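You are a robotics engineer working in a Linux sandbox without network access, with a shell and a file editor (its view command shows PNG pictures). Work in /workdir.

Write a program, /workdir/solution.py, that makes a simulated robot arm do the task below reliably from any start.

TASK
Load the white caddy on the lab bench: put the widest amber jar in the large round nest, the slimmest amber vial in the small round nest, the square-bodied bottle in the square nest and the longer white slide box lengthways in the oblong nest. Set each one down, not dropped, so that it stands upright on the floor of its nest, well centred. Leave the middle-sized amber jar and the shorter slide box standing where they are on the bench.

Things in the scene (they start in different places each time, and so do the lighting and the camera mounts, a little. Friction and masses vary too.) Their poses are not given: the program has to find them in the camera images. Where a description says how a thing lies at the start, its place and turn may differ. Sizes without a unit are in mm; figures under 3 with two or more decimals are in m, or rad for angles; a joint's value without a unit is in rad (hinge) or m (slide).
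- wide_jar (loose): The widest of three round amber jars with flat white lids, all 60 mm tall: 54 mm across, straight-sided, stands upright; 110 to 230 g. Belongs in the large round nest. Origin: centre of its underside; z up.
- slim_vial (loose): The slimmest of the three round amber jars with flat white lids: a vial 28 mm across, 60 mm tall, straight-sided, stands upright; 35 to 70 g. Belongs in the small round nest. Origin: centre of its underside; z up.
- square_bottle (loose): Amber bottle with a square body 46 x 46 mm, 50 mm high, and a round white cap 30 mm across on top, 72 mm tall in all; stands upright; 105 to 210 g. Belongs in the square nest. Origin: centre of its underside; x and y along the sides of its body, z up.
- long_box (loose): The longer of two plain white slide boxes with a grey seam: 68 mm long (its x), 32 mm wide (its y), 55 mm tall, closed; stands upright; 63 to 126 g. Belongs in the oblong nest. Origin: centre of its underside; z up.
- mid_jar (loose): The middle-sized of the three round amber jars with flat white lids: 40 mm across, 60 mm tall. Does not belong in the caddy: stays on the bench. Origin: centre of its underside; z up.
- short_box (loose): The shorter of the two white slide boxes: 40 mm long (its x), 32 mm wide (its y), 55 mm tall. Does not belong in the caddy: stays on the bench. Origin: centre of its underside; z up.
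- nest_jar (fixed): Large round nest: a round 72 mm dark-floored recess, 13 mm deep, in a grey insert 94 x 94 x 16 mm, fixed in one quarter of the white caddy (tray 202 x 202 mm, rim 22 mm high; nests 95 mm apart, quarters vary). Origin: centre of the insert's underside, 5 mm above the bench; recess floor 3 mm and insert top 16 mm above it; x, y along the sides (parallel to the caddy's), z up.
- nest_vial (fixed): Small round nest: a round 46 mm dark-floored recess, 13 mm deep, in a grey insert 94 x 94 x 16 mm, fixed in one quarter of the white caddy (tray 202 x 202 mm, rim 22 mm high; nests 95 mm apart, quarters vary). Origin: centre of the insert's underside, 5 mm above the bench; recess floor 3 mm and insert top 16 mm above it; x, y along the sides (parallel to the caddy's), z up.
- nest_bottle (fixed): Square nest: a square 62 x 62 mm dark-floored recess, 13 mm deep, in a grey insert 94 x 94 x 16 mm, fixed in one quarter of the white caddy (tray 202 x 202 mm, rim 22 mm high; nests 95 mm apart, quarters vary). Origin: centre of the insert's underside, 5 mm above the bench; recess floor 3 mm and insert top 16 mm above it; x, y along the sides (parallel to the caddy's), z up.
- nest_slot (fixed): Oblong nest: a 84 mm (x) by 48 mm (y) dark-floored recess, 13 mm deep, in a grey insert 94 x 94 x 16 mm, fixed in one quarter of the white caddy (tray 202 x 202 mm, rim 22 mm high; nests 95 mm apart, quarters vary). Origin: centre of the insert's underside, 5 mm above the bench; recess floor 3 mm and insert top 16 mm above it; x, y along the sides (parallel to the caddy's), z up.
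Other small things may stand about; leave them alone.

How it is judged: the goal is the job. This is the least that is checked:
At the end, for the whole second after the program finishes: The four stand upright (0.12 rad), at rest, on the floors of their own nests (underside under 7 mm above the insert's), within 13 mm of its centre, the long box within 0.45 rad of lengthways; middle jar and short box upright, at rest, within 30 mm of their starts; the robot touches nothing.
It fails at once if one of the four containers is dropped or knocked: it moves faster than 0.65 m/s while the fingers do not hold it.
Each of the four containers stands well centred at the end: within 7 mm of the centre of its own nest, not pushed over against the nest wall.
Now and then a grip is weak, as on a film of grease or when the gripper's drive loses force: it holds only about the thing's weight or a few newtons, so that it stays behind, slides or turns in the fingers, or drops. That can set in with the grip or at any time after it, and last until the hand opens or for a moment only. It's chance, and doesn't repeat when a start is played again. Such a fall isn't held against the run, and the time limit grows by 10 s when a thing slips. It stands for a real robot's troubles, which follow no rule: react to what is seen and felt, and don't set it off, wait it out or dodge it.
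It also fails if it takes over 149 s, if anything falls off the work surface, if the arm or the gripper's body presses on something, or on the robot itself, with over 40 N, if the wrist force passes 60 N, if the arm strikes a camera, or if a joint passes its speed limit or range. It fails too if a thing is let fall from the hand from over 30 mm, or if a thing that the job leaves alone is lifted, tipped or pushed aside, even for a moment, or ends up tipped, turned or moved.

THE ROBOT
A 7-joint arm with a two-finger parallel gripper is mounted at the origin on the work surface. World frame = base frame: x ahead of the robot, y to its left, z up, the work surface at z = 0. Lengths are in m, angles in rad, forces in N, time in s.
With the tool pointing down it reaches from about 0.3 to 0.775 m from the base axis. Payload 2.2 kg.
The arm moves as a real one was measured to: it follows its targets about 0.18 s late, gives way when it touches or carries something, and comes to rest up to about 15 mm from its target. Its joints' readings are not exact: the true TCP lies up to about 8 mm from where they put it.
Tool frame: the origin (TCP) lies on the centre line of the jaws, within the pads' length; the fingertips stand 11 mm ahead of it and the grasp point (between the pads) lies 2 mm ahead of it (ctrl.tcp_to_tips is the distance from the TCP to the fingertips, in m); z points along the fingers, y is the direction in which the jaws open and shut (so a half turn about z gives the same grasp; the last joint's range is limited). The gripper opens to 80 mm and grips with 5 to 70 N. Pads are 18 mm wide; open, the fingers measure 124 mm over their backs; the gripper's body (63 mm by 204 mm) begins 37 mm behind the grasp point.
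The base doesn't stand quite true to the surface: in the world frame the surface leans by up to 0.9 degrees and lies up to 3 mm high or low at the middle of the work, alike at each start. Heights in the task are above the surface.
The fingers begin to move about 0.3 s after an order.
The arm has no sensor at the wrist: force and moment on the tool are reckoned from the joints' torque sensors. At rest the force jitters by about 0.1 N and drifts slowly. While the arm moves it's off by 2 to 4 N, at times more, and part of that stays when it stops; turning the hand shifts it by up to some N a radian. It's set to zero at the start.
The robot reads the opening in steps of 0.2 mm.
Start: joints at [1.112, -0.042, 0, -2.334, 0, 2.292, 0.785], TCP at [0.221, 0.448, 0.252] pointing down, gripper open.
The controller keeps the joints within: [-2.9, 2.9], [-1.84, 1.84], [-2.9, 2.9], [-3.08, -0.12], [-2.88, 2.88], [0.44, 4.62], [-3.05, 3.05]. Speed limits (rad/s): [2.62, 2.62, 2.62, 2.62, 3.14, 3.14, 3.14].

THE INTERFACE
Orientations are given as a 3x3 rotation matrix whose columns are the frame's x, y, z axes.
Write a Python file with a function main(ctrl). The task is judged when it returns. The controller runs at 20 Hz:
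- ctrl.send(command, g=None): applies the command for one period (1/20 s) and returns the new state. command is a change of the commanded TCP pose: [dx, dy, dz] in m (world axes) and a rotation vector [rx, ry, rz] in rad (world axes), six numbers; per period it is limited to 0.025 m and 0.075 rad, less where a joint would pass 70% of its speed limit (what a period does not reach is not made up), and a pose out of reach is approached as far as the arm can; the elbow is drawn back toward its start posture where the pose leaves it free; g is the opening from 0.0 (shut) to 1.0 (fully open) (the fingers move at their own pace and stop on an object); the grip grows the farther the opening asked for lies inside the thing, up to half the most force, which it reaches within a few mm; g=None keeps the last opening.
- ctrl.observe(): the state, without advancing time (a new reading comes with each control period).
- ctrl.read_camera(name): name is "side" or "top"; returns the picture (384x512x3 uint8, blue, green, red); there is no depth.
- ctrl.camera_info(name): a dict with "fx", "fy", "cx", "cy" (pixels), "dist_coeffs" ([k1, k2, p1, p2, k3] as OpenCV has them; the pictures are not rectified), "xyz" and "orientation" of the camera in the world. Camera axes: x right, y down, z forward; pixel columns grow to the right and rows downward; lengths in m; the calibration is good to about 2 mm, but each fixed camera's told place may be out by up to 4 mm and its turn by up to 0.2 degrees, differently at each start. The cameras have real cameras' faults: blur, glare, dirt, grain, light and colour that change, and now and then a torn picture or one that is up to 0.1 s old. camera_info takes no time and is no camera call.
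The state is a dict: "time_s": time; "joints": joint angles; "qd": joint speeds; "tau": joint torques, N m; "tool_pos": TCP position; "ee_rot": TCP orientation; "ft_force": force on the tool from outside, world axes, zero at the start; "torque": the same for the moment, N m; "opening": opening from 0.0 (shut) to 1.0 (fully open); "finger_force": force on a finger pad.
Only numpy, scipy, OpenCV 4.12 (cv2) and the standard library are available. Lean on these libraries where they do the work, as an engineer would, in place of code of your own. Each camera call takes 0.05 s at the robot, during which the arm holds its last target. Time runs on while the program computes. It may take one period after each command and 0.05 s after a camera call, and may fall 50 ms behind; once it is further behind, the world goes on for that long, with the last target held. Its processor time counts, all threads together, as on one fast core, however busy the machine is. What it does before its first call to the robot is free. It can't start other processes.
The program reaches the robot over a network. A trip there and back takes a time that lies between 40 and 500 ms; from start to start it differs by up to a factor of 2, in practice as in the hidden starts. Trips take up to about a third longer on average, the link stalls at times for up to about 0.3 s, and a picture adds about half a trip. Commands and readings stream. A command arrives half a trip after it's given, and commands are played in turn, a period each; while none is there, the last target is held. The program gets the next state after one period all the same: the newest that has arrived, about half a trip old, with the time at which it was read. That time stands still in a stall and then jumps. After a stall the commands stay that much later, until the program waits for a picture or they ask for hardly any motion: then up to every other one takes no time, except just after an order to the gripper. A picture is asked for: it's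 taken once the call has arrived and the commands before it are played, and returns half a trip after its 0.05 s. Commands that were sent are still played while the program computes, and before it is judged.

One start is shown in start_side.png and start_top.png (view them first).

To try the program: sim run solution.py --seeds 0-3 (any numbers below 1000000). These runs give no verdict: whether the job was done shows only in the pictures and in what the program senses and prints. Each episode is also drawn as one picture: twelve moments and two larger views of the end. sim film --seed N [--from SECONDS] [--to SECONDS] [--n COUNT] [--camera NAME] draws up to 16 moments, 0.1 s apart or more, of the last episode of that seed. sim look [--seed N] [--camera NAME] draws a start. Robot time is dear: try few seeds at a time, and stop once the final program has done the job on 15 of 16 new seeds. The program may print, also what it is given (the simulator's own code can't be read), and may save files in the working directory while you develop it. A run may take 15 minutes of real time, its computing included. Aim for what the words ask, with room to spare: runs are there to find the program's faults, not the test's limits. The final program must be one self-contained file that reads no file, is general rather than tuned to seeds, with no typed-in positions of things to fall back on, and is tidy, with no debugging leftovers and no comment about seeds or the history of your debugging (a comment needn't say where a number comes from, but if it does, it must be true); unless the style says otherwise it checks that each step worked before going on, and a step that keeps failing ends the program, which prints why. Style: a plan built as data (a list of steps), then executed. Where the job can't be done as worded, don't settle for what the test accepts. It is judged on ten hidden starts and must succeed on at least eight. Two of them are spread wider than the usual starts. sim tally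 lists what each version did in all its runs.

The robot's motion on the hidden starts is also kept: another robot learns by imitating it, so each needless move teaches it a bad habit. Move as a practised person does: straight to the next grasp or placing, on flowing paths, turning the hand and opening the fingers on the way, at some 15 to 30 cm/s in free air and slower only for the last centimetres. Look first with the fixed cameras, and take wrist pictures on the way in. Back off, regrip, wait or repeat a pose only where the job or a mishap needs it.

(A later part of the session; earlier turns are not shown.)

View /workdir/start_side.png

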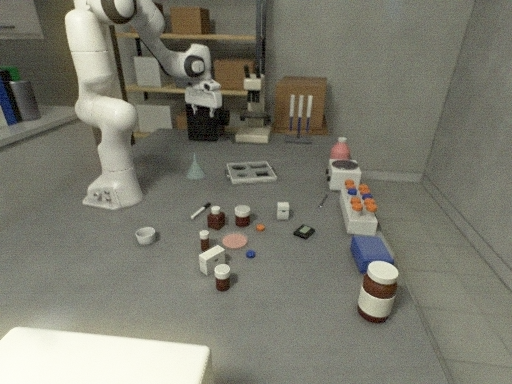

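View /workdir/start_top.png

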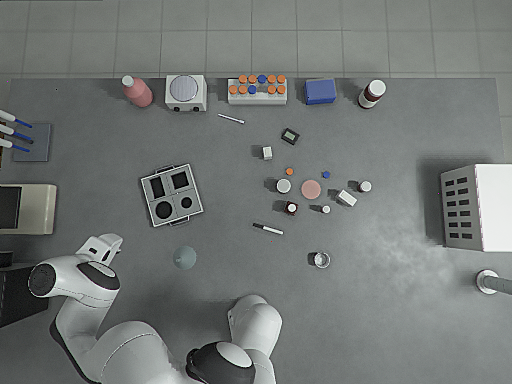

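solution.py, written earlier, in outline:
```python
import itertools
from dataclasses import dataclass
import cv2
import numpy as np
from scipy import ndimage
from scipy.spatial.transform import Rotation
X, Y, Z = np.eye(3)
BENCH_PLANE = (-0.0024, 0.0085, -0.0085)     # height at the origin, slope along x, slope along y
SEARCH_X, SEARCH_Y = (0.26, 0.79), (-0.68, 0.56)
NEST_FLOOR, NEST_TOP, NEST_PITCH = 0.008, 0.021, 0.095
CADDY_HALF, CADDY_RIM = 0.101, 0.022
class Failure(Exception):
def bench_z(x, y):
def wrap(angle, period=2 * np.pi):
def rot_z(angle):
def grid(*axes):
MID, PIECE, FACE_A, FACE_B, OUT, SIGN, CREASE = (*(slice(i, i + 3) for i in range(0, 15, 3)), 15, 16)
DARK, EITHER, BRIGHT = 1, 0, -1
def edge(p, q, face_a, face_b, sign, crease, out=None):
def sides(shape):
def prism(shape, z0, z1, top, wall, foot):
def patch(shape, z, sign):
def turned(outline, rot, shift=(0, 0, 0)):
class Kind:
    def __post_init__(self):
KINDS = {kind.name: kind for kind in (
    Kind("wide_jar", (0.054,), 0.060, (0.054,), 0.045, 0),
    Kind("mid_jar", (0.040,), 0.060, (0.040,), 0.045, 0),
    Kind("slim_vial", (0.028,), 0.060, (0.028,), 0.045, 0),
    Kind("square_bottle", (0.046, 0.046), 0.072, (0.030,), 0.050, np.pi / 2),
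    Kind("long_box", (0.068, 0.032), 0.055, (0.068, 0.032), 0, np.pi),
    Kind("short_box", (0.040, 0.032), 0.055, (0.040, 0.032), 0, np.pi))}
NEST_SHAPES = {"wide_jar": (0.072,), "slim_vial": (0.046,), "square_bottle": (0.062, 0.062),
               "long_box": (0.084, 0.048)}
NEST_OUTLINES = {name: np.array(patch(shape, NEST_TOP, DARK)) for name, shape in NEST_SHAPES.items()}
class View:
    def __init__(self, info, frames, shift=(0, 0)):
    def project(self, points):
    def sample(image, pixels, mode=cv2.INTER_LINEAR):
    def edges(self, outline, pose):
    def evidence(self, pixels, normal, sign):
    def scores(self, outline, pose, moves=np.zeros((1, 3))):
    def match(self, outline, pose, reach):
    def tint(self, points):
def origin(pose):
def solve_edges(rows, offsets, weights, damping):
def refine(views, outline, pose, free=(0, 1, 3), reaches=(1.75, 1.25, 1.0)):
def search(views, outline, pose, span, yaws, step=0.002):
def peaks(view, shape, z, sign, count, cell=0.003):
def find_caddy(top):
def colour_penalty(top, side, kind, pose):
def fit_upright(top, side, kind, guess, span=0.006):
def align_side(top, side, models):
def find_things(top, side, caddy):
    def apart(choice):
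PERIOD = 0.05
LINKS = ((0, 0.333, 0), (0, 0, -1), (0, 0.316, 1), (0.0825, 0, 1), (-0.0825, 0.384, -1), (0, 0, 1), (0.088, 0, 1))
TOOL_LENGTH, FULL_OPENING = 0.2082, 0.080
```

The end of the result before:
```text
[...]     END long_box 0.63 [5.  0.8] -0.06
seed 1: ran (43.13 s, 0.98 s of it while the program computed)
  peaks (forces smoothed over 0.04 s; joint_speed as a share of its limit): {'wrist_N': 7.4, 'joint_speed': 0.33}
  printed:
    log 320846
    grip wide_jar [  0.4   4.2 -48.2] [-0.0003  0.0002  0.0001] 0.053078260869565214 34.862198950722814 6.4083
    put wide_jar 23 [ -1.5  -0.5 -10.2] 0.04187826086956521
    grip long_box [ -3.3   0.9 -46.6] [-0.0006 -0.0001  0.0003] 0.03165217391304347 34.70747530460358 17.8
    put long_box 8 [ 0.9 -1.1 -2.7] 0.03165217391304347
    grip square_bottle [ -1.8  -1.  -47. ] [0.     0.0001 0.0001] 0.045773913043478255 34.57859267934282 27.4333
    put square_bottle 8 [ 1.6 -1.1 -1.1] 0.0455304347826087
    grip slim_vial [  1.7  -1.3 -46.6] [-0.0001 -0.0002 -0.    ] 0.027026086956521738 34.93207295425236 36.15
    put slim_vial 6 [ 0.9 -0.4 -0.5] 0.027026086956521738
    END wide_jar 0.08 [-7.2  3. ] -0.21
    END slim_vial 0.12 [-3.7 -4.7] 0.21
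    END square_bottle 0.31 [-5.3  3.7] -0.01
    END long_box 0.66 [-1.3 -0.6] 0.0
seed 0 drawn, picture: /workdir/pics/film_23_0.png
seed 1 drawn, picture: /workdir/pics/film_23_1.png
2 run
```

View /workdir/pics/film_23_1.png

```bash
cd /workdir; cat > dev/lg.py <<'E'
import pickle,sys,numpy as np
np.set_printoptions(suppress=True,linewidth=200)
d=pickle.load(open('runs/%s.pkl'%sys.argv[1],'rb'));a,b,k=map(float,sys.argv[2:5])
for s in [s for s in d['log'] if a<=s['time_s']<=b][::int(k)]:
    print('%.2f %-12s'%(s['time_s'],s['tag'][:12]),(s['ref'][:3]*1e3).round(0),((s['tool_pos']+s['off']-s['ref'][:3])*1e3).round(1),(s['trim'][:2]*1e3).round(1),s['ft_force'].round(1),'%.1f %.1f %.1f'%(s['g']*80,s['opening']*80,s['finger_force']))
E
python3 dev/lg.py 320846 4 22 2
cat > dev/endpic.py <<'E'
import sys;sys.path.insert(0,'.')
from solution import *
import pickle
T=[]
for k in sys.argv[1:]:
    d=pickle.load(open('runs/%s.pkl'%k,'rb'));v=View(d['info']['top'],[d['pics'][0][1]]);cad=find_caddy(v)[0];r=[]
    for n,i in(('top',0),('top',-1),('side',-1)):
        im=[p[1] for p in d['pics'] if p[0]==n][i];c=View(d['info'][n],[im]).project(origin(cad)+[0,0,.03])
        r.append(cv2.resize(cv2.getRectSubPix(im,(80,80),tuple(np.round(c)+.5)),None,fx=6,fy=6,interpolation=cv2.INTER_CUBIC))
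    T.append(np.hstack(r))
cv2.imwrite('dev/z.png',np.vstack(T))
E
python3 dev/endpic.py 336028 320846
```

View /workdir/dev/z.png

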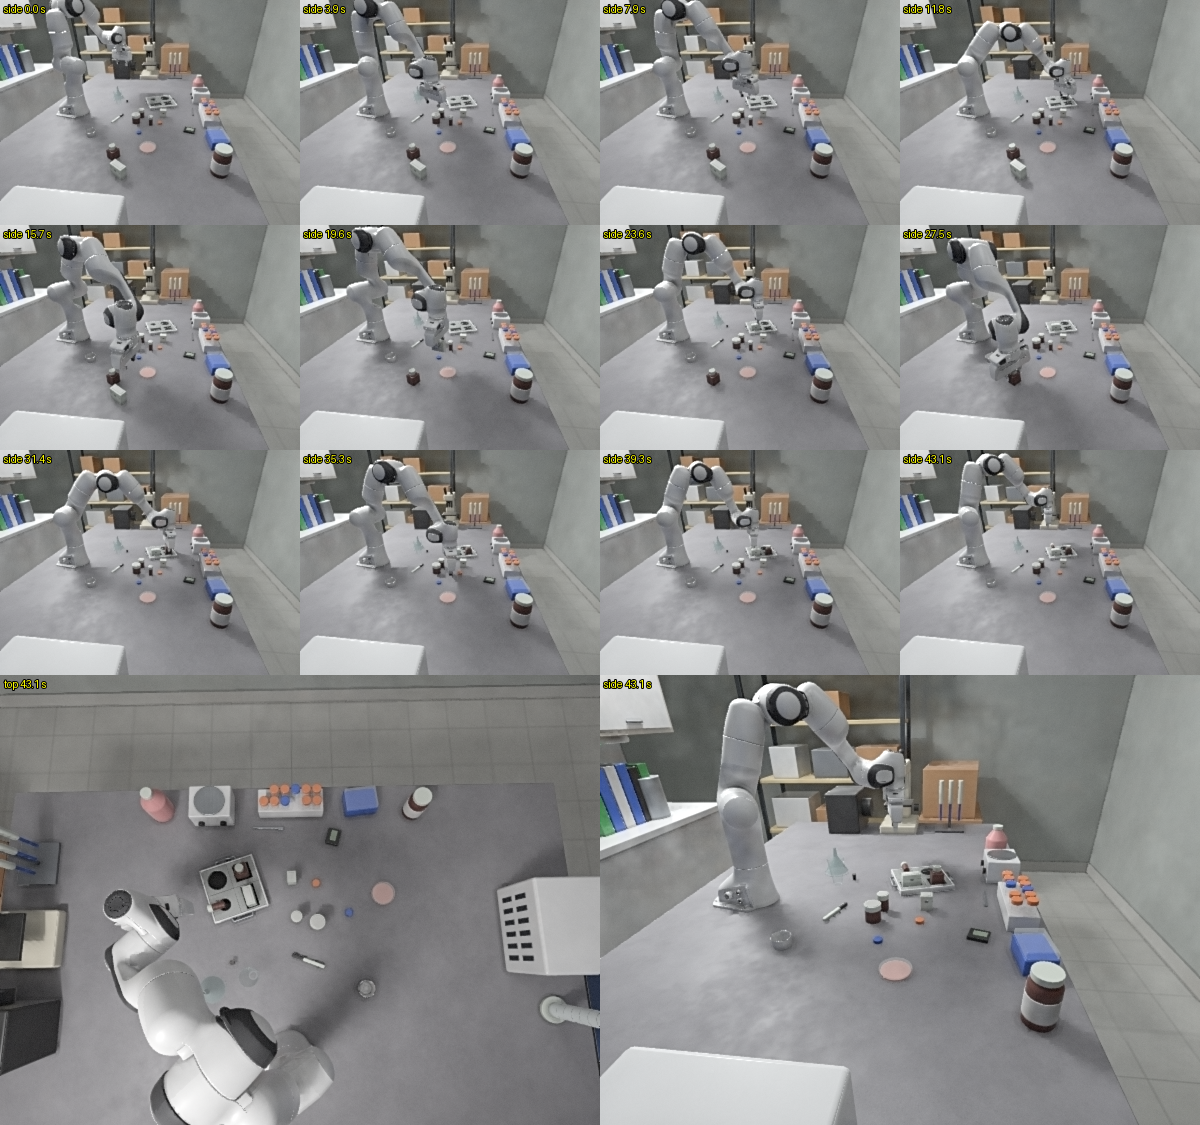

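```text
4.03 reach wide_j [432. -98.  98.] [-10.5  16.8  11.9] [-0.  0.] [-1.  -0.8 -0.6] 80.0 80.1 0.0
4.12 reach wide_j [432. -98.  98.] [-5.9  3.9  8.9] [-0.  0.] [ 0.2 -1.4 -0.2] 80.0 80.1 0.0
4.22 reach wide_j [432. -98.  98.] [-3.2 -2.   5.9] [-0.  0.] [ 0.2 -0.3 -0.8] 80.0 80.1 0.0
4.33 reach wide_j [432. -98.  98.] [-1.9 -2.4  4. ] [0.2 0.3] [-0.9  0.8 -0.2] 80.0 80.1 0.0
4.42 reach wide_j [432. -98.  98.] [-1.3 -1.   3.2] [0.5 0.6] [-0.8  0.3 -0.9] 80.0 80.1 0.0
4.52 reach wide_j [432. -98.  98.] [-1.   0.4  2.8] [0.7 0.7] [-0.2 -0.3 -0.7] 80.0 80.1 0.0
4.80 reach wide_j [432. -98.  96.] [-3.7  8.3  3.8] [ 1.4 -0.8] [-0.1  0.6  0. ] 80.0 80.1 0.0
4.92 reach wide_j [432. -98.  88.] [-3.6  8.2 12.6] [ 2.1 -2.3] [-0.4  0.3  0.2] 80.0 80.1 0.0
5.02 reach wide_j [432. -98.  78.] [-2.8  7.  22. ] [ 2.7 -3.7] [0.3 0.5 1.2] 80.0 80.1 0.0
5.12 reach wide_j [432. -98.  69.] [-1.9  3.7 27.4] [ 3.2 -4.8] [0.4 1.4 1.7] 80.0 80.1 0.0
5.22 reach wide_j [432. -98.  62.] [-1.1 -0.3 27.9] [ 3.5 -5.3] [0.6 1.3 0.6] 80.0 80.1 0.0
5.32 reach wide_j [432. -98.  56.] [-0.7 -3.2 24.7] [ 3.7 -5.1] [0.4 1.  1. ] 80.0 80.1 0.0
5.42 reach wide_j [432. -98.  51.] [-0.3 -4.8 20. ] [ 3.8 -4.5] [ 0.3 -0.3  0.2] 80.0 80.1 0.0
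5.52 grip wide_ja [432. -98.  48.] [ 0.2 -5.1 15.1] [ 3.8 -3.6] [0.6 0.8 0.1] 80.0 80.1 0.0
5.62 grip wide_ja [432. -98.  48.] [ 0.7 -4.7  8.8] [ 3.8 -3.2] [-1.   0.3 -0.1] 42.0 80.1 0.0
5.72 grip wide_ja [432. -98.  48.] [ 1.2 -3.9  4.5] [ 3.8 -3.2] [-0.3  0.  -0.2] 42.0 80.1 0.0
5.82 grip wide_ja [432. -98.  48.] [ 1.7 -3.2  2.5] [ 3.8 -3.2] [ 0.1 -0.3 -0. ] 42.0 80.1 0.0
6.12 grip wide_ja [432. -98.  48.] [ 3.2 -2.3  2.3] [ 3.8 -3.2] [-0.6  0.3  0.1] 42.0 69.1 0.0
6.22 grip wide_ja [432. -98.  48.] [ 3.2 -2.5  2.2] [ 3.8 -3.2] [-1.1  0.4  0.1] 42.0 59.4 0.0
6.32 grip wide_ja [432. -98.  48.] [ 3.3 -2.5  2.2] [ 3.8 -3.2] [-1.9  0.5 -0.3] 42.0 53.1 34.9
6.41 grip wide_ja [432. -98.  48.] [ 3.4 -2.5  2.2] [ 3.8 -3.2] [-3.1  0.9  3.7] 42.0 53.1 34.9
6.52 carry wide_j [432. -98.  49.] [ 3.7 -2.6  1.6] [ 3.2 -2.7] [-0.9  0.5  0.1] 42.0 53.6 7.4
6.62 carry wide_j [432. -98.  54.] [ 3.6 -2.6 -3.8] [ 2.5 -2.2] [-0.4  1.   0.3] 42.0 53.6 6.0
6.72 carry wide_j [432. -98.  66.] [  3.5  -2.8 -15.6] [ 1.9 -1.8] [-0.4  1.2  0.2] 42.0 53.6 5.9
6.82 carry wide_j [432. -98.  82.] [  4.1  -3.1 -30.6] [ 1.2 -1.2] [-0.1  1.2 -1.4] 42.0 53.6 5.9
6.92 carry wide_j [432. -98.  99.] [  5.3  -1.9 -41.7] [ 0.4 -0.7] [ 0.1  0.8 -2.2] 42.0 53.6 5.9
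7.02 carry wide_j [433. -98. 115.] [  6.9  -1.5 -45.3] [-0.6 -0.4] [ 0.2 -0.2 -2.1] 42.0 53.3 5.9
7.12 carry wide_j [434. -94. 126.] [  7.9  -5.2 -38.8] [-0.5 -0.4] [-0.3  0.5 -0.3] 42.0 45.0 0.0
7.21 carry wide_j [438. -85. 132.] [  5.7 -14.  -25.7] [-0.4 -0.3] [-0.6 -0.4  0.7] 42.0 42.4 0.0
7.32 carry wide_j [445. -70. 132.] [ -0.1 -27.2  -7.9] [-0.3 -0.2] [-0.2 -0.1  1.5] 42.0 42.1 0.0
7.42 carry wide_j [455. -49. 132.] [ -8.1 -42.8   2.7] [-0.2 -0.1] [-1.5 -0.8  0.4] 42.0 42.1 0.0
7.52 carry wide_j [466. -24. 132.] [-16.1 -54.1   5.8] [-0.1 -0.1] [-0.6 -1.2  1.8] 42.0 42.1 0.0
7.61 carry wide_j [477.   0. 132.] [-24.1 -60.2   5.4] [-0.1 -0. ] [-0.7  0.1 -1. ] 42.0 41.9 0.0
7.72 carry wide_j [489.  25. 132.] [-28.  -58.2   5.6] [-0. -0.] [-0.6 -0.1  0.6] 42.0 41.9 0.0
7.81 carry wide_j [500.  50. 132.] [-30.5 -58.9   6. ] [-0. -0.] [-0.1  0.2  0.1] 42.0 41.9 0.0
7.92 carry wide_j [511.  74. 132.] [-30.1 -55.9   6.3] [-0. -0.] [-0.5 -0.4 -0.1] 42.0 41.9 0.0
8.02 carry wide_j [522.  99. 132.] [-30.2 -55.8   6.2] [-0. -0.] [ 0.4  0.1 -0.3] 42.0 41.9 0.0
8.12 carry wide_j [534. 124. 132.] [-30.4 -56.2   5.9] [-0. -0.] [-0.6  0.2  0.2] 42.0 41.9 0.0
8.22 carry wide_j [545. 148. 132.] [-30.6 -56.6   5.7] [-0. -0.] [-0.1  0.6 -1.8] 42.0 41.9 0.0
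8.31 carry wide_j [556. 173. 132.] [-31.7 -58.9   5.6] [-0. -0.] [ 0.2 -0.1 -0.8] 42.0 41.9 0.0
8.42 carry wide_j [567. 198. 132.] [-31.1 -57.    5.5] [-0. -0.] [-0.2  0.4 -0.7] 42.0 41.9 0.0
8.52 carry wide_j [578. 221. 132.] [-30.7 -55.4   5.6] [-0. -0.] [-0.4  0.6 -0.3] 42.0 41.9 0.0
8.61 carry wide_j [586. 239. 127.] [-29.3 -51.5  10.8] [-0. -0.] [-0.4  1.2 -0.1] 42.0 41.9 0.0
8.72 carry wide_j [592. 252. 115.] [-23.6 -38.4  22.5] [-0. -0.] [-0.2  1.2 -0.2] 42.0 41.9 0.0
8.82 carry wide_j [595. 258. 103.] [-17.2 -24.2  31.2] [-0. -0.] [0.1 0.3 1.1] 42.0 41.9 0.0
8.91 carry wide_j [596. 259.  94.] [-11.4 -11.8  32.6] [-0. -0.] [0.1 0.4 0.6] 42.0 41.9 0.0
9.02 carry wide_j [596. 259.  87.] [-7.6 -2.5 24.8] [-0. -0.] [ 0.3 -0.4 -0.2] 42.0 41.9 0.0
9.12 carry wide_j [596. 259.  85.] [-5.2  0.6 14.1] [-0. -0.] [-0.4 -0.   0.1] 42.0 41.9 0.0
9.22 carry wide_j [596. 259.  85.] [-3.6  1.1  3.6] [ 0.8 -0.2] [-0.1  0.8 -0.3] 42.0 41.9 0.0
9.32 carry wide_j [596. 259.  85.] [-2.8  1.3 -2. ] [ 1.4 -0.4] [-0.3  1.5 -0.4] 42.0 41.9 0.0
9.42 carry wide_j [596. 259.  85.] [-1.8  1.4 -3. ] [ 1.9 -0.6] [-0.3  0.6 -0.5] 42.0 41.9 0.0
9.52 carry wide_j [596. 259.  85.] [-0.3  1.6 -1.8] [ 2.2 -0.9] [0.3 0.6 0.5] 42.0 41.9 0.0
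9.62 carry wide_j [596. 259.  85.] [ 1.   1.5 -0.8] [ 2.2 -1.2] [0.1 1.2 0.6] 42.0 41.9 0.0
9.92 carry wide_j [596. 259.  85.] [ 2.9 -0.9 -1.3] [ 1.8 -1.2] [-1.   0.6  0.1] 42.0 41.9 0.0
10.02 carry wide_j [596. 259.  80.] [ 2.9 -1.1  3.5] [ 1.3 -1.1] [-1.   0.5 -0.2] 42.0 41.9 0.0
10.10 carry wide_j [596. 259.  74.] [ 2.9 -1.1  9.2] [ 0.8 -0.9] [-0.9  0.5  0.1] 42.0 41.9 0.0
10.22 carry wide_j [596. 259.  69.] [ 2.3 -1.1 12.6] [ 0.3 -0.7] [ 0.5 -0.3 -0.4] 42.0 41.9 0.0
10.32 carry wide_j [596. 259.  65.] [ 1.6 -0.8 13.3] [-0.1 -0.5] [0.  0.5 0.5] 42.0 41.9 0.0
10.42 carry wide_j [596. 259.  61.] [ 0.7 -0.3 11.7] [-0.4 -0.4] [0.4 0.5 0.3] 42.0 41.9 0.0
10.52 carry wide_j [596. 259.  58.] [-0.1  0.   9.3] [-0.5 -0.3] [0.6 1.2 0.2] 42.0 41.9 0.0
10.62 carry wide_j [596. 259.  56.] [-0.8  0.1  6.1] [-0.5 -0.3] [ 0.9  0.3 -0.6] 42.0 41.9 0.0
10.72 carry wide_j [596. 259.  55.] [-1.3  0.1  3.7] [-0.5 -0.3] [ 0.4 -0.1 -0. ] 42.0 41.9 0.0
10.82 carry wide_j [596. 259.  54.] [-1.6 -0.   2.7] [-0.5 -0.3] [1.  0.4 0.2] 42.0 41.9 0.0
10.92 carry wide_j [596. 259.  52.] [-1.6 -0.2  2.7] [-0.5 -0.3] [ 1.   0.7 -0.2] 42.0 41.9 0.0
11.02 carry wide_j [596. 259.  51.] [-1.6 -0.2  3.2] [-0.5 -0.3] [ 1.2  0.9 -0. ] 42.0 41.9 0.0
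11.12 carry wide_j [596. 259.  50.] [-1.5 -0.3  3.6] [-0.5 -0.3] [ 0.8  0.9 -0.6] 42.0 41.9 0.0
11.22 carry wide_j [596. 259.  49.] [-1.5 -0.3  3.8] [-0.5 -0.3] [ 0.4 -0.   0. ] 42.0 41.9 0.0
11.31 carry wide_j [596. 259.  48.] [-1.5 -0.4  3.9] [-0.5 -0.3] [ 0.4 -0.4 -0.3] 42.0 41.9 0.0
11.42 carry wide_j [596. 259.  46.] [-1.5 -0.4  3.8] [-0.5 -0.3] [0.8 0.1 0.2] 42.0 41.9 0.0
11.52 carry wide_j [596. 259.  45.] [-1.5 -0.4  3.7] [-0.5 -0.3] [ 1.  -0.1  0.3] 42.0 41.9 0.0
11.62 carry wide_j [596. 259.  44.] [-1.5 -0.4  3.6] [-0.5 -0.3] [ 0.3  0.1 -0.2] 42.0 41.9 0.0
11.72 carry wide_j [596. 259.  43.] [-1.5 -0.5  3.6] [-0.5 -0.3] [ 0.2 -0.1 -0.4] 42.0 41.9 0.0
11.82 release wide [596. 259.  43.] [-1.5 -0.5  2. ] [-0.5 -0.3] [-0.2 -0.3 -0.5] 74.0 41.9 0.0
11.92 release wide [596. 259.  45.] [-1.5 -0.5 -1.3] [-0.5 -0.3] [ 0.3 -0.3 -0.5] 74.0 41.9 0.0
12.00 release wide [596. 259.  46.] [-1.5 -0.5 -2.8] [-0.5 -0.3] [ 0.4 -0.6 -0.4] 74.0 41.9 0.0
12.12 release wide [596. 259.  46.] [-0.8 -0.3 -2.2] [-0.5 -0.3] [ 0.4 -0.4  0.3] 74.0 41.9 0.0
12.22 release wide [596. 259.  46.] [-0.1  0.1 -1.6] [-0.5 -0.3] [ 0.4  0.2 -0.1] 74.0 48.2 0.0
12.32 release wide [596. 259.  46.] [ 0.2  0.2 -1.3] [-0.5 -0.3] [0.  0.1 0.4] 74.0 57.7 0.0
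12.42 reach long_b [596. 259.  46.] [ 0.2  0.2 -1.3] [-0.5 -0.3] [-0.1 -0.1  0.4] 74.0 67.4 0.0
12.52 reach long_b [596. 259.  49.] [ 0.2  0.2 -3.8] [-0.5 -0.4] [-0.2  0.1  0.7] 74.0 73.0 0.0
12.62 reach long_b [596. 259.  58.] [  0.3   0.2 -12.3] [-0.6 -0.4] [-0.2  0.2  0.8] 74.0 74.0 0.0
12.71 reach long_b [596. 259.  72.] [  0.8   0.4 -26.3] [-0.6 -0.4] [-0.3  0.3  0.2] 62.0 74.0 0.0
12.81 reach long_b [596. 259.  87.] [  1.8   0.8 -37.1] [-0.8 -0.5] [-0.3  0.6 -1.7] 62.0 74.0 0.0
12.92 reach long_b [595. 258.  95.] [  3.3   2.9 -34.9] [-0.9 -0.5] [ 0.1  0.  -1.4] 62.0 74.0 0.0
13.02 reach long_b [594. 251.  98.] [  6.1  10.1 -22.1] [-0.7 -0.4] [-0.4  0.   0.2] 62.0 74.0 0.0
13.12 reach long_b [591. 237.  98.] [10.5 23.1 -7.3] [-0.5 -0.3] [0.1 0.4 0.3] 62.0 71.8 0.0
13.22 reach long_b [587. 217.  98.] [16.  39.5  1.5] [-0.3 -0.2] [0.3 1.7 1.4] 62.0 64.3 0.0
13.31 reach long_b [582. 191.  98.] [19.2 55.5  2.9] [-0.2 -0.1] [-0.2  1.8  0.3] 62.0 62.3 0.0
13.42 reach long_b [577. 164.  98.] [21.5 64.4  0.3] [-0.1 -0.1] [-0.   2.1  0.4] 62.0 62.1 0.0
13.52 reach long_b [572. 137.  98.] [24.  67.4 -2.7] [-0.1 -0. ] [-0.   1.4 -1.3] 62.0 62.1 0.0
13.62 reach long_b [566. 110.  98.] [25.8 65.7 -4.4] [-0. -0.] [-1.2  0.3 -1.1] 62.0 62.1 0.0
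13.71 reach long_b [561.  83.  98.] [27.  65.3 -4.6] [-0. -0.] [-0.4  1.2 -0. ] 62.0 62.1 0.0
13.82 reach long_b [556.  56.  98.] [26.4 60.7 -3.8] [-0. -0.] [-0.2  0.  -0.6] 62.0 62.1 0.0
13.92 reach long_b [550.  28.  98.] [25.6 59.8 -2.8] [-0. -0.] [-0.9  0.5 -1.1] 62.0 62.1 0.0
14.01 reach long_b [545.   1.  98.] [25.2 61.9 -2.2] [-0. -0.] [-0.7 -0.   0.1] 62.0 62.1 0.0
14.12 reach long_b [540. -26.  98.] [23.6 59.5 -1.7] [-0. -0.] [-1.6  0.6  0.1] 62.0 62.1 0.0
14.22 reach long_b [534. -53.  98.] [22.6 59.2 -1.4] [-0. -0.] [-1.1  0.3 -0.3] 62.0 62.1 0.0
14.31 reach long_b [529. -80.  98.] [22.3 61.  -1.2] [-0. -0.] [-1.7  0.1  0.2] 62.0 62.1 0.0
14.42 reach long_b [ 524. -107.   98.] [20.9 58.3 -0.9] [-0. -0.] [-2.  -0.2 -0.9] 62.0 62.1 0.0
14.52 reach long_b [ 518. -134.   98.] [20.  58.1 -0.6] [-0. -0.] [-3.1  0.5  0.1] 62.0 62.1 0.0
14.62 reach long_b [ 513. -162.   98.] [19.2 58.  -0.3] [-0. -0.] [-3.6  0.1 -0.6] 62.0 62.1 0.0
14.71 reach long_b [ 508. -189.   98.] [18.9 60.2  0.1] [-0. -0.] [-1.8  0.3  0.6] 62.0 62.1 0.0
14.82 reach long_b [ 502. -216.   98.] [16.1 58.4  0.6] [-0. -0.] [-3.   0.3  0.2] 62.0 62.1 0.0
14.92 reach long_b [ 497. -243.   98.] [12.8 59.4  1.1] [-0. -0.] [-4.1  0.8  0.4] 62.0 62.1 0.0
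15.02 reach long_b [ 492. -270.   98.] [10.2 60.6  2.9] [-0. -0.] [-3.5  0.1 -0.1] 62.0 62.1 0.0
15.12 reach long_b [ 486. -297.   98.] [ 8.8 61.5  4.8] [-0. -0.] [-4.9  0.3  0. ] 62.0 62.1 0.0
15.22 reach long_b [ 481. -325.   98.] [ 8.1 62.3  5.8] [-0. -0.] [-3.9  0.6 -0.5] 62.0 62.1 0.0
15.32 reach long_b [ 476. -352.   98.] [ 8.  62.7  5.9] [-0. -0.] [-2.9  0.3 -0.7] 62.0 62.1 0.0
15.42 reach long_b [ 470. -379.   98.] [ 7.8 62.9  5.4] [-0. -0.] [-3.8  0.1  0.6] 62.0 62.1 0.0
15.51 reach long_b [ 465. -406.   98.] [ 7.9 65.3  5. ] [-0. -0.] [-4.8  0.6 -1.1] 62.0 62.1 0.0
15.62 reach long_b [ 460. -433.   98.] [ 7.  63.3  4.7] [-0. -0.] [-5.8  0.6 -0.6] 62.0 62.1 0.0
15.72 reach long_b [ 454. -460.   98.] [ 6.7 64.   4.6] [-0. -0.] [-5.2  0.5 -0.3] 62.0 62.1 0.0
15.81 reach long_b [ 449. -486.   98.] [ 7.  68.6  4.3] [-0. -0.] [-4.5  1.4 -1. ] 62.0 62.1 0.0
15.92 reach long_b [ 445. -506.   98.] [ 6.7 65.8  4.3] [-0. -0.] [-5.1  2.3 -0.2] 62.0 62.1 0.0
16.02 reach long_b [ 443. -520.   98.] [ 5.1 56.   4.7] [-0. -0.] [-6.   2.   0.9] 62.0 62.1 0.0
16.12 reach long_b [ 441. -527.   96.] [ 1.4 39.3  6.6] [-0. -0.] [-4.7  1.5 -1. ] 62.0 62.1 0.0
16.22 reach long_b [ 441. -528.   87.] [-3.4 20.8 14.7] [-0. -0.] [-6.   1.3  0.9] 62.0 62.1 0.0
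16.32 reach long_b [ 441. -528.   78.] [-6.3  7.1 22.4] [-0. -0.] [-5.7  1.2  0.8] 62.0 62.1 0.0
16.41 reach long_b [ 441. -528.   70.] [-6.3  0.9 26.5] [-0. -0.] [-5.8  0.8  1.2] 62.0 62.1 0.0
16.51 reach long_b [ 441. -528.   63.] [-5.2  0.5 25.4] [ 1.1 -0.1] [-6.4  1.2  0.5] 62.0 62.1 0.0
16.62 reach long_b [ 441. -528.   58.] [-3.1  1.9 20.5] [ 1.9 -0.2] [-6.   2.9  0.5] 62.0 62.1 0.0
16.72 reach long_b [ 441. -528.   54.] [-1.5  3.  15.4] [ 2.4 -0.6] [-6.3  1.8  0.2] 62.0 62.1 0.0
16.82 grip long_bo [ 441. -528.   52.] [-0.4  3.4  9.6] [ 2.6 -1.2] [-6.5  1.9 -0.3] 62.0 62.1 0.0
16.92 grip long_bo [ 441. -528.   52.] [0.4 3.1 4. ] [ 2.7 -1.5] [-6.1  1.6 -0.4] 20.0 62.1 0.0
17.02 grip long_bo [ 441. -528.   52.] [0.9 2.4 0.5] [ 2.7 -1.5] [-6.3  1.1  0.1] 20.0 62.1 0.0
17.12 grip long_bo [ 441. -528.   52.] [ 1.3  1.5 -0.9] [ 2.7 -1.5] [-6.   2.1  0.1] 20.0 62.1 0.0
17.44 grip long_bo [ 441. -528.   52.] [ 1.6 -2.7  0.9] [ 2.7 -1.5] [-5.7  2.2 -0.1] 20.0 52.8 0.0
17.55 grip long_bo [ 441. -528.   52.] [ 1.6 -2.8  0.8] [ 2.7 -1.5] [-5.9  2.2 -0.1] 20.0 42.4 0.0
17.65 grip long_bo [ 441. -528.   52.] [ 1.8 -2.6  0.7] [ 2.7 -1.5] [-6.4  1.6 -0.2] 20.0 32.4 0.2
17.75 grip long_bo [ 441. -528.   52.] [ 2.1 -2.5  0.6] [ 2.7 -1.5] [-6.7  3.2  2.2] 20.0 31.7 34.7
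17.85 carry long_b [ 441. -528.   52.] [ 2.4 -2.6  0.6] [ 2.5 -1.3] [-6.6  3.5  2.9] 20.0 31.7 34.7
17.95 carry long_b [ 441. -528.   54.] [ 2.6 -2.6 -1.9] [ 2.  -0.8] [-7.   3.5  3.2] 20.0 31.7 34.7
18.05 carry long_b [ 441. -528.   63.] [  2.7  -2.7 -10.4] [ 1.6 -0.3] [-7.   3.3  2.6] 20.0 31.7 34.7
18.15 carry long_b [ 441. -528.   78.] [  2.8  -2.7 -24.8] [1.1 0.2] [-6.1  2.5 -1.1] 20.0 31.7 34.7
18.25 carry long_b [ 441. -528.   95.] [  3.6  -3.7 -39.4] [0.5 0.6] [-5.4  2.3 -2.2] 20.0 31.7 34.7
18.35 carry long_b [ 442. -524.  112.] [  4.3  -8.8 -47.8] [0.4 0.6] [-6.1  2.6 -2.2] 20.0 31.7 34.7
18.45 carry long_b [ 443. -514.  128.] [  4.2 -19.5 -48.6] [0.3 0.4] [-6.5  1.  -2.1] 20.0 31.7 34.7
18.55 carry long_b [ 445. -497.  140.] [  3.4 -35.6 -40.7] [0.2 0.3] [-5.5  0.5 -1.6] 20.0 31.7 34.7
18.65 carry long_b [ 449. -473.  145.] [  2.1 -53.3 -26.5] [0.1 0.2] [-5.1  0.6 -0.6] 20.0 31.7 34.7
18.75 carry long_b [ 453. -446.  146.] [  0.8 -68.2 -11.7] [0.1 0.1] [-5.2  0.3 -0.4] 20.0 31.7 34.7
18.84 carry long_b [ 457. -419.  146.] [ -0.4 -77.   -3.3] [0.  0.1] [-6.4 -0.2 -0.1] 20.0 31.7 34.7
18.95 carry long_b [ 461. -392.  146.] [  1.1 -76.2  -0.1] [0. 0.] [-5.3  0.2 -1. ] 20.0 31.7 34.7
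19.05 carry long_b [ 465. -364.  146.] [  2.9 -74.2  -1.3] [0. 0.] [-5.3  1.  -1.8] 20.0 31.7 34.7
19.15 carry long_b [ 469. -337.  146.] [  4.  -71.4  -3.5] [0. 0.] [-6.   1.1 -1.4] 20.0 31.7 34.7
19.25 carry long_b [ 473. -310.  146.] [  4.2 -69.4  -4.8] [0. 0.] [-4.7  1.7 -2. ] 20.0 31.7 34.7
19.33 carry long_b [ 477. -283.  146.] [  3.1 -73.   -5. ] [0. 0.] [-4.3  0.7 -1.5] 20.0 31.7 34.7
19.45 carry long_b [ 481. -255.  146.] [  3.  -67.5  -4.4] [0. 0.] [-5.1 -0.2 -1. ] 20.0 31.7 34.7
19.55 carry long_b [ 485. -228.  146.] [  2.4 -66.6  -3.7] [0. 0.] [-4.   0.5 -0.5] 20.0 31.7 34.7
19.65 carry long_b [ 489. -201.  146.] [  1.9 -65.5  -3.2] [0. 0.] [-5.3  0.4 -0.2] 20.0 31.7 34.7
19.75 carry long_b [ 492. -173.  146.] [  1.5 -64.4  -2.8] [0. 0.] [-4.9 -0.3 -1.6] 20.0 31.7 34.7
19.84 carry long_b [ 496. -146.  146.] [  0.7 -65.8  -2.6] [0. 0.] [-4.7 -0.  -1.5] 20.0 31.7 34.7
19.95 carry long_b [ 500. -119.  146.] [  0.3 -62.7  -2.4] [0. 0.] [-4.6  0.4 -1.7] 20.0 31.7 34.7
20.05 carry long_b [504. -91. 146.] [ -0.3 -62.1  -2.1] [0. 0.] [-5.3 -0.5 -2.1] 20.0 31.7 34.7
20.14 carry long_b [508. -64. 146.] [ -1.3 -63.9  -1.9] [0. 0.] [-4.7  0.7 -1.1] 20.0 31.7 34.7
20.25 carry long_b [512. -37. 146.] [ -1.7 -61.2  -1.5] [0. 0.] [-3.8  0.1 -1.9] 20.0 31.7 34.7
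20.35 carry long_b [516.  -9. 146.] [ -2.4 -60.8  -1.2] [0. 0.] [-4.5  0.1 -1.4] 20.0 31.7 34.7
20.45 carry long_b [520.  18. 146.] [ -3.2 -60.5  -0.9] [0. 0.] [-3.6 -0.6 -1.4] 20.0 31.7 34.7
20.55 carry long_b [524.  45. 144.] [ -5.1 -60.3   1.2] [0. 0.] [-3.2 -0.5 -1.5] 20.0 31.7 34.7
20.65 carry long_b [528.  73. 136.] [ -8.5 -60.2  10.2] [0. 0.] [-2.5 -0.7 -0.8] 20.0 31.7 34.7
20.75 carry long_b [532.  98. 126.] [-12.1 -59.   20.5] [0. 0.] [-4.1 -0.9 -0.5] 20.0 31.7 34.7
20.85 carry long_b [535. 119. 116.] [-13.6 -53.3  27.3] [0. 0.] [-3.7 -0.3 -1.3] 20.0 31.7 34.7
20.94 carry long_b [537. 132. 107.] [-13.1 -43.7  29.5] [0. 0.] [-3.2  1.2 -0.4] 20.0 31.7 34.7
21.05 carry long_b [538. 139.  99.] [-11.  -26.2  26.2] [0. 0.] [-2.6 -0.4 -1.1] 20.0 31.7 34.7
21.15 carry long_b [538. 141.  92.] [ -8.8 -10.8  22.3] [0. 0.] [-1.8  0.4 -2.1] 20.0 31.7 34.7
21.25 carry long_b [538. 141.  85.] [-6.9 -0.7 18.6] [0. 0.] [-3.5  1.1 -2.2] 20.0 31.7 34.7
21.35 carry long_b [538. 141.  79.] [-5.2  2.6 15.7] [0. 0.] [-3.1 -0.2 -1.4] 20.0 31.7 34.7
21.44 carry long_b [538. 141.  73.] [-4.1  2.  14.3] [ 0.9 -0.5] [-2.8 -0.3 -1.5] 20.0 31.7 34.7
21.54 carry long_b [538. 141.  68.] [-3.3  0.4 12.7] [ 1.6 -0.8] [-1.8  0.1 -1. ] 20.0 31.7 34.7
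21.65 carry long_b [538. 141.  63.] [-2.7 -0.7 11. ] [ 2.1 -0.8] [-3.3 -0.3 -0.9] 20.0 31.7 34.7
21.75 carry long_b [538. 141.  60.] [-2.  -1.1  9.8] [ 2.6 -0.6] [-2.5  0.  -1. ] 20.0 31.7 34.7
21.85 carry long_b [538. 141.  56.] [-1.3 -1.2  8.5] [ 2.9 -0.4] [-3.2  0.5 -0.6] 20.0 31.7 34.7
21.95 carry long_b [538. 141.  55.] [-0.7 -1.1  5.9] [ 2.9 -0.4] [-3.7 -1.1 -1.9] 20.0 31.7 34.7
```

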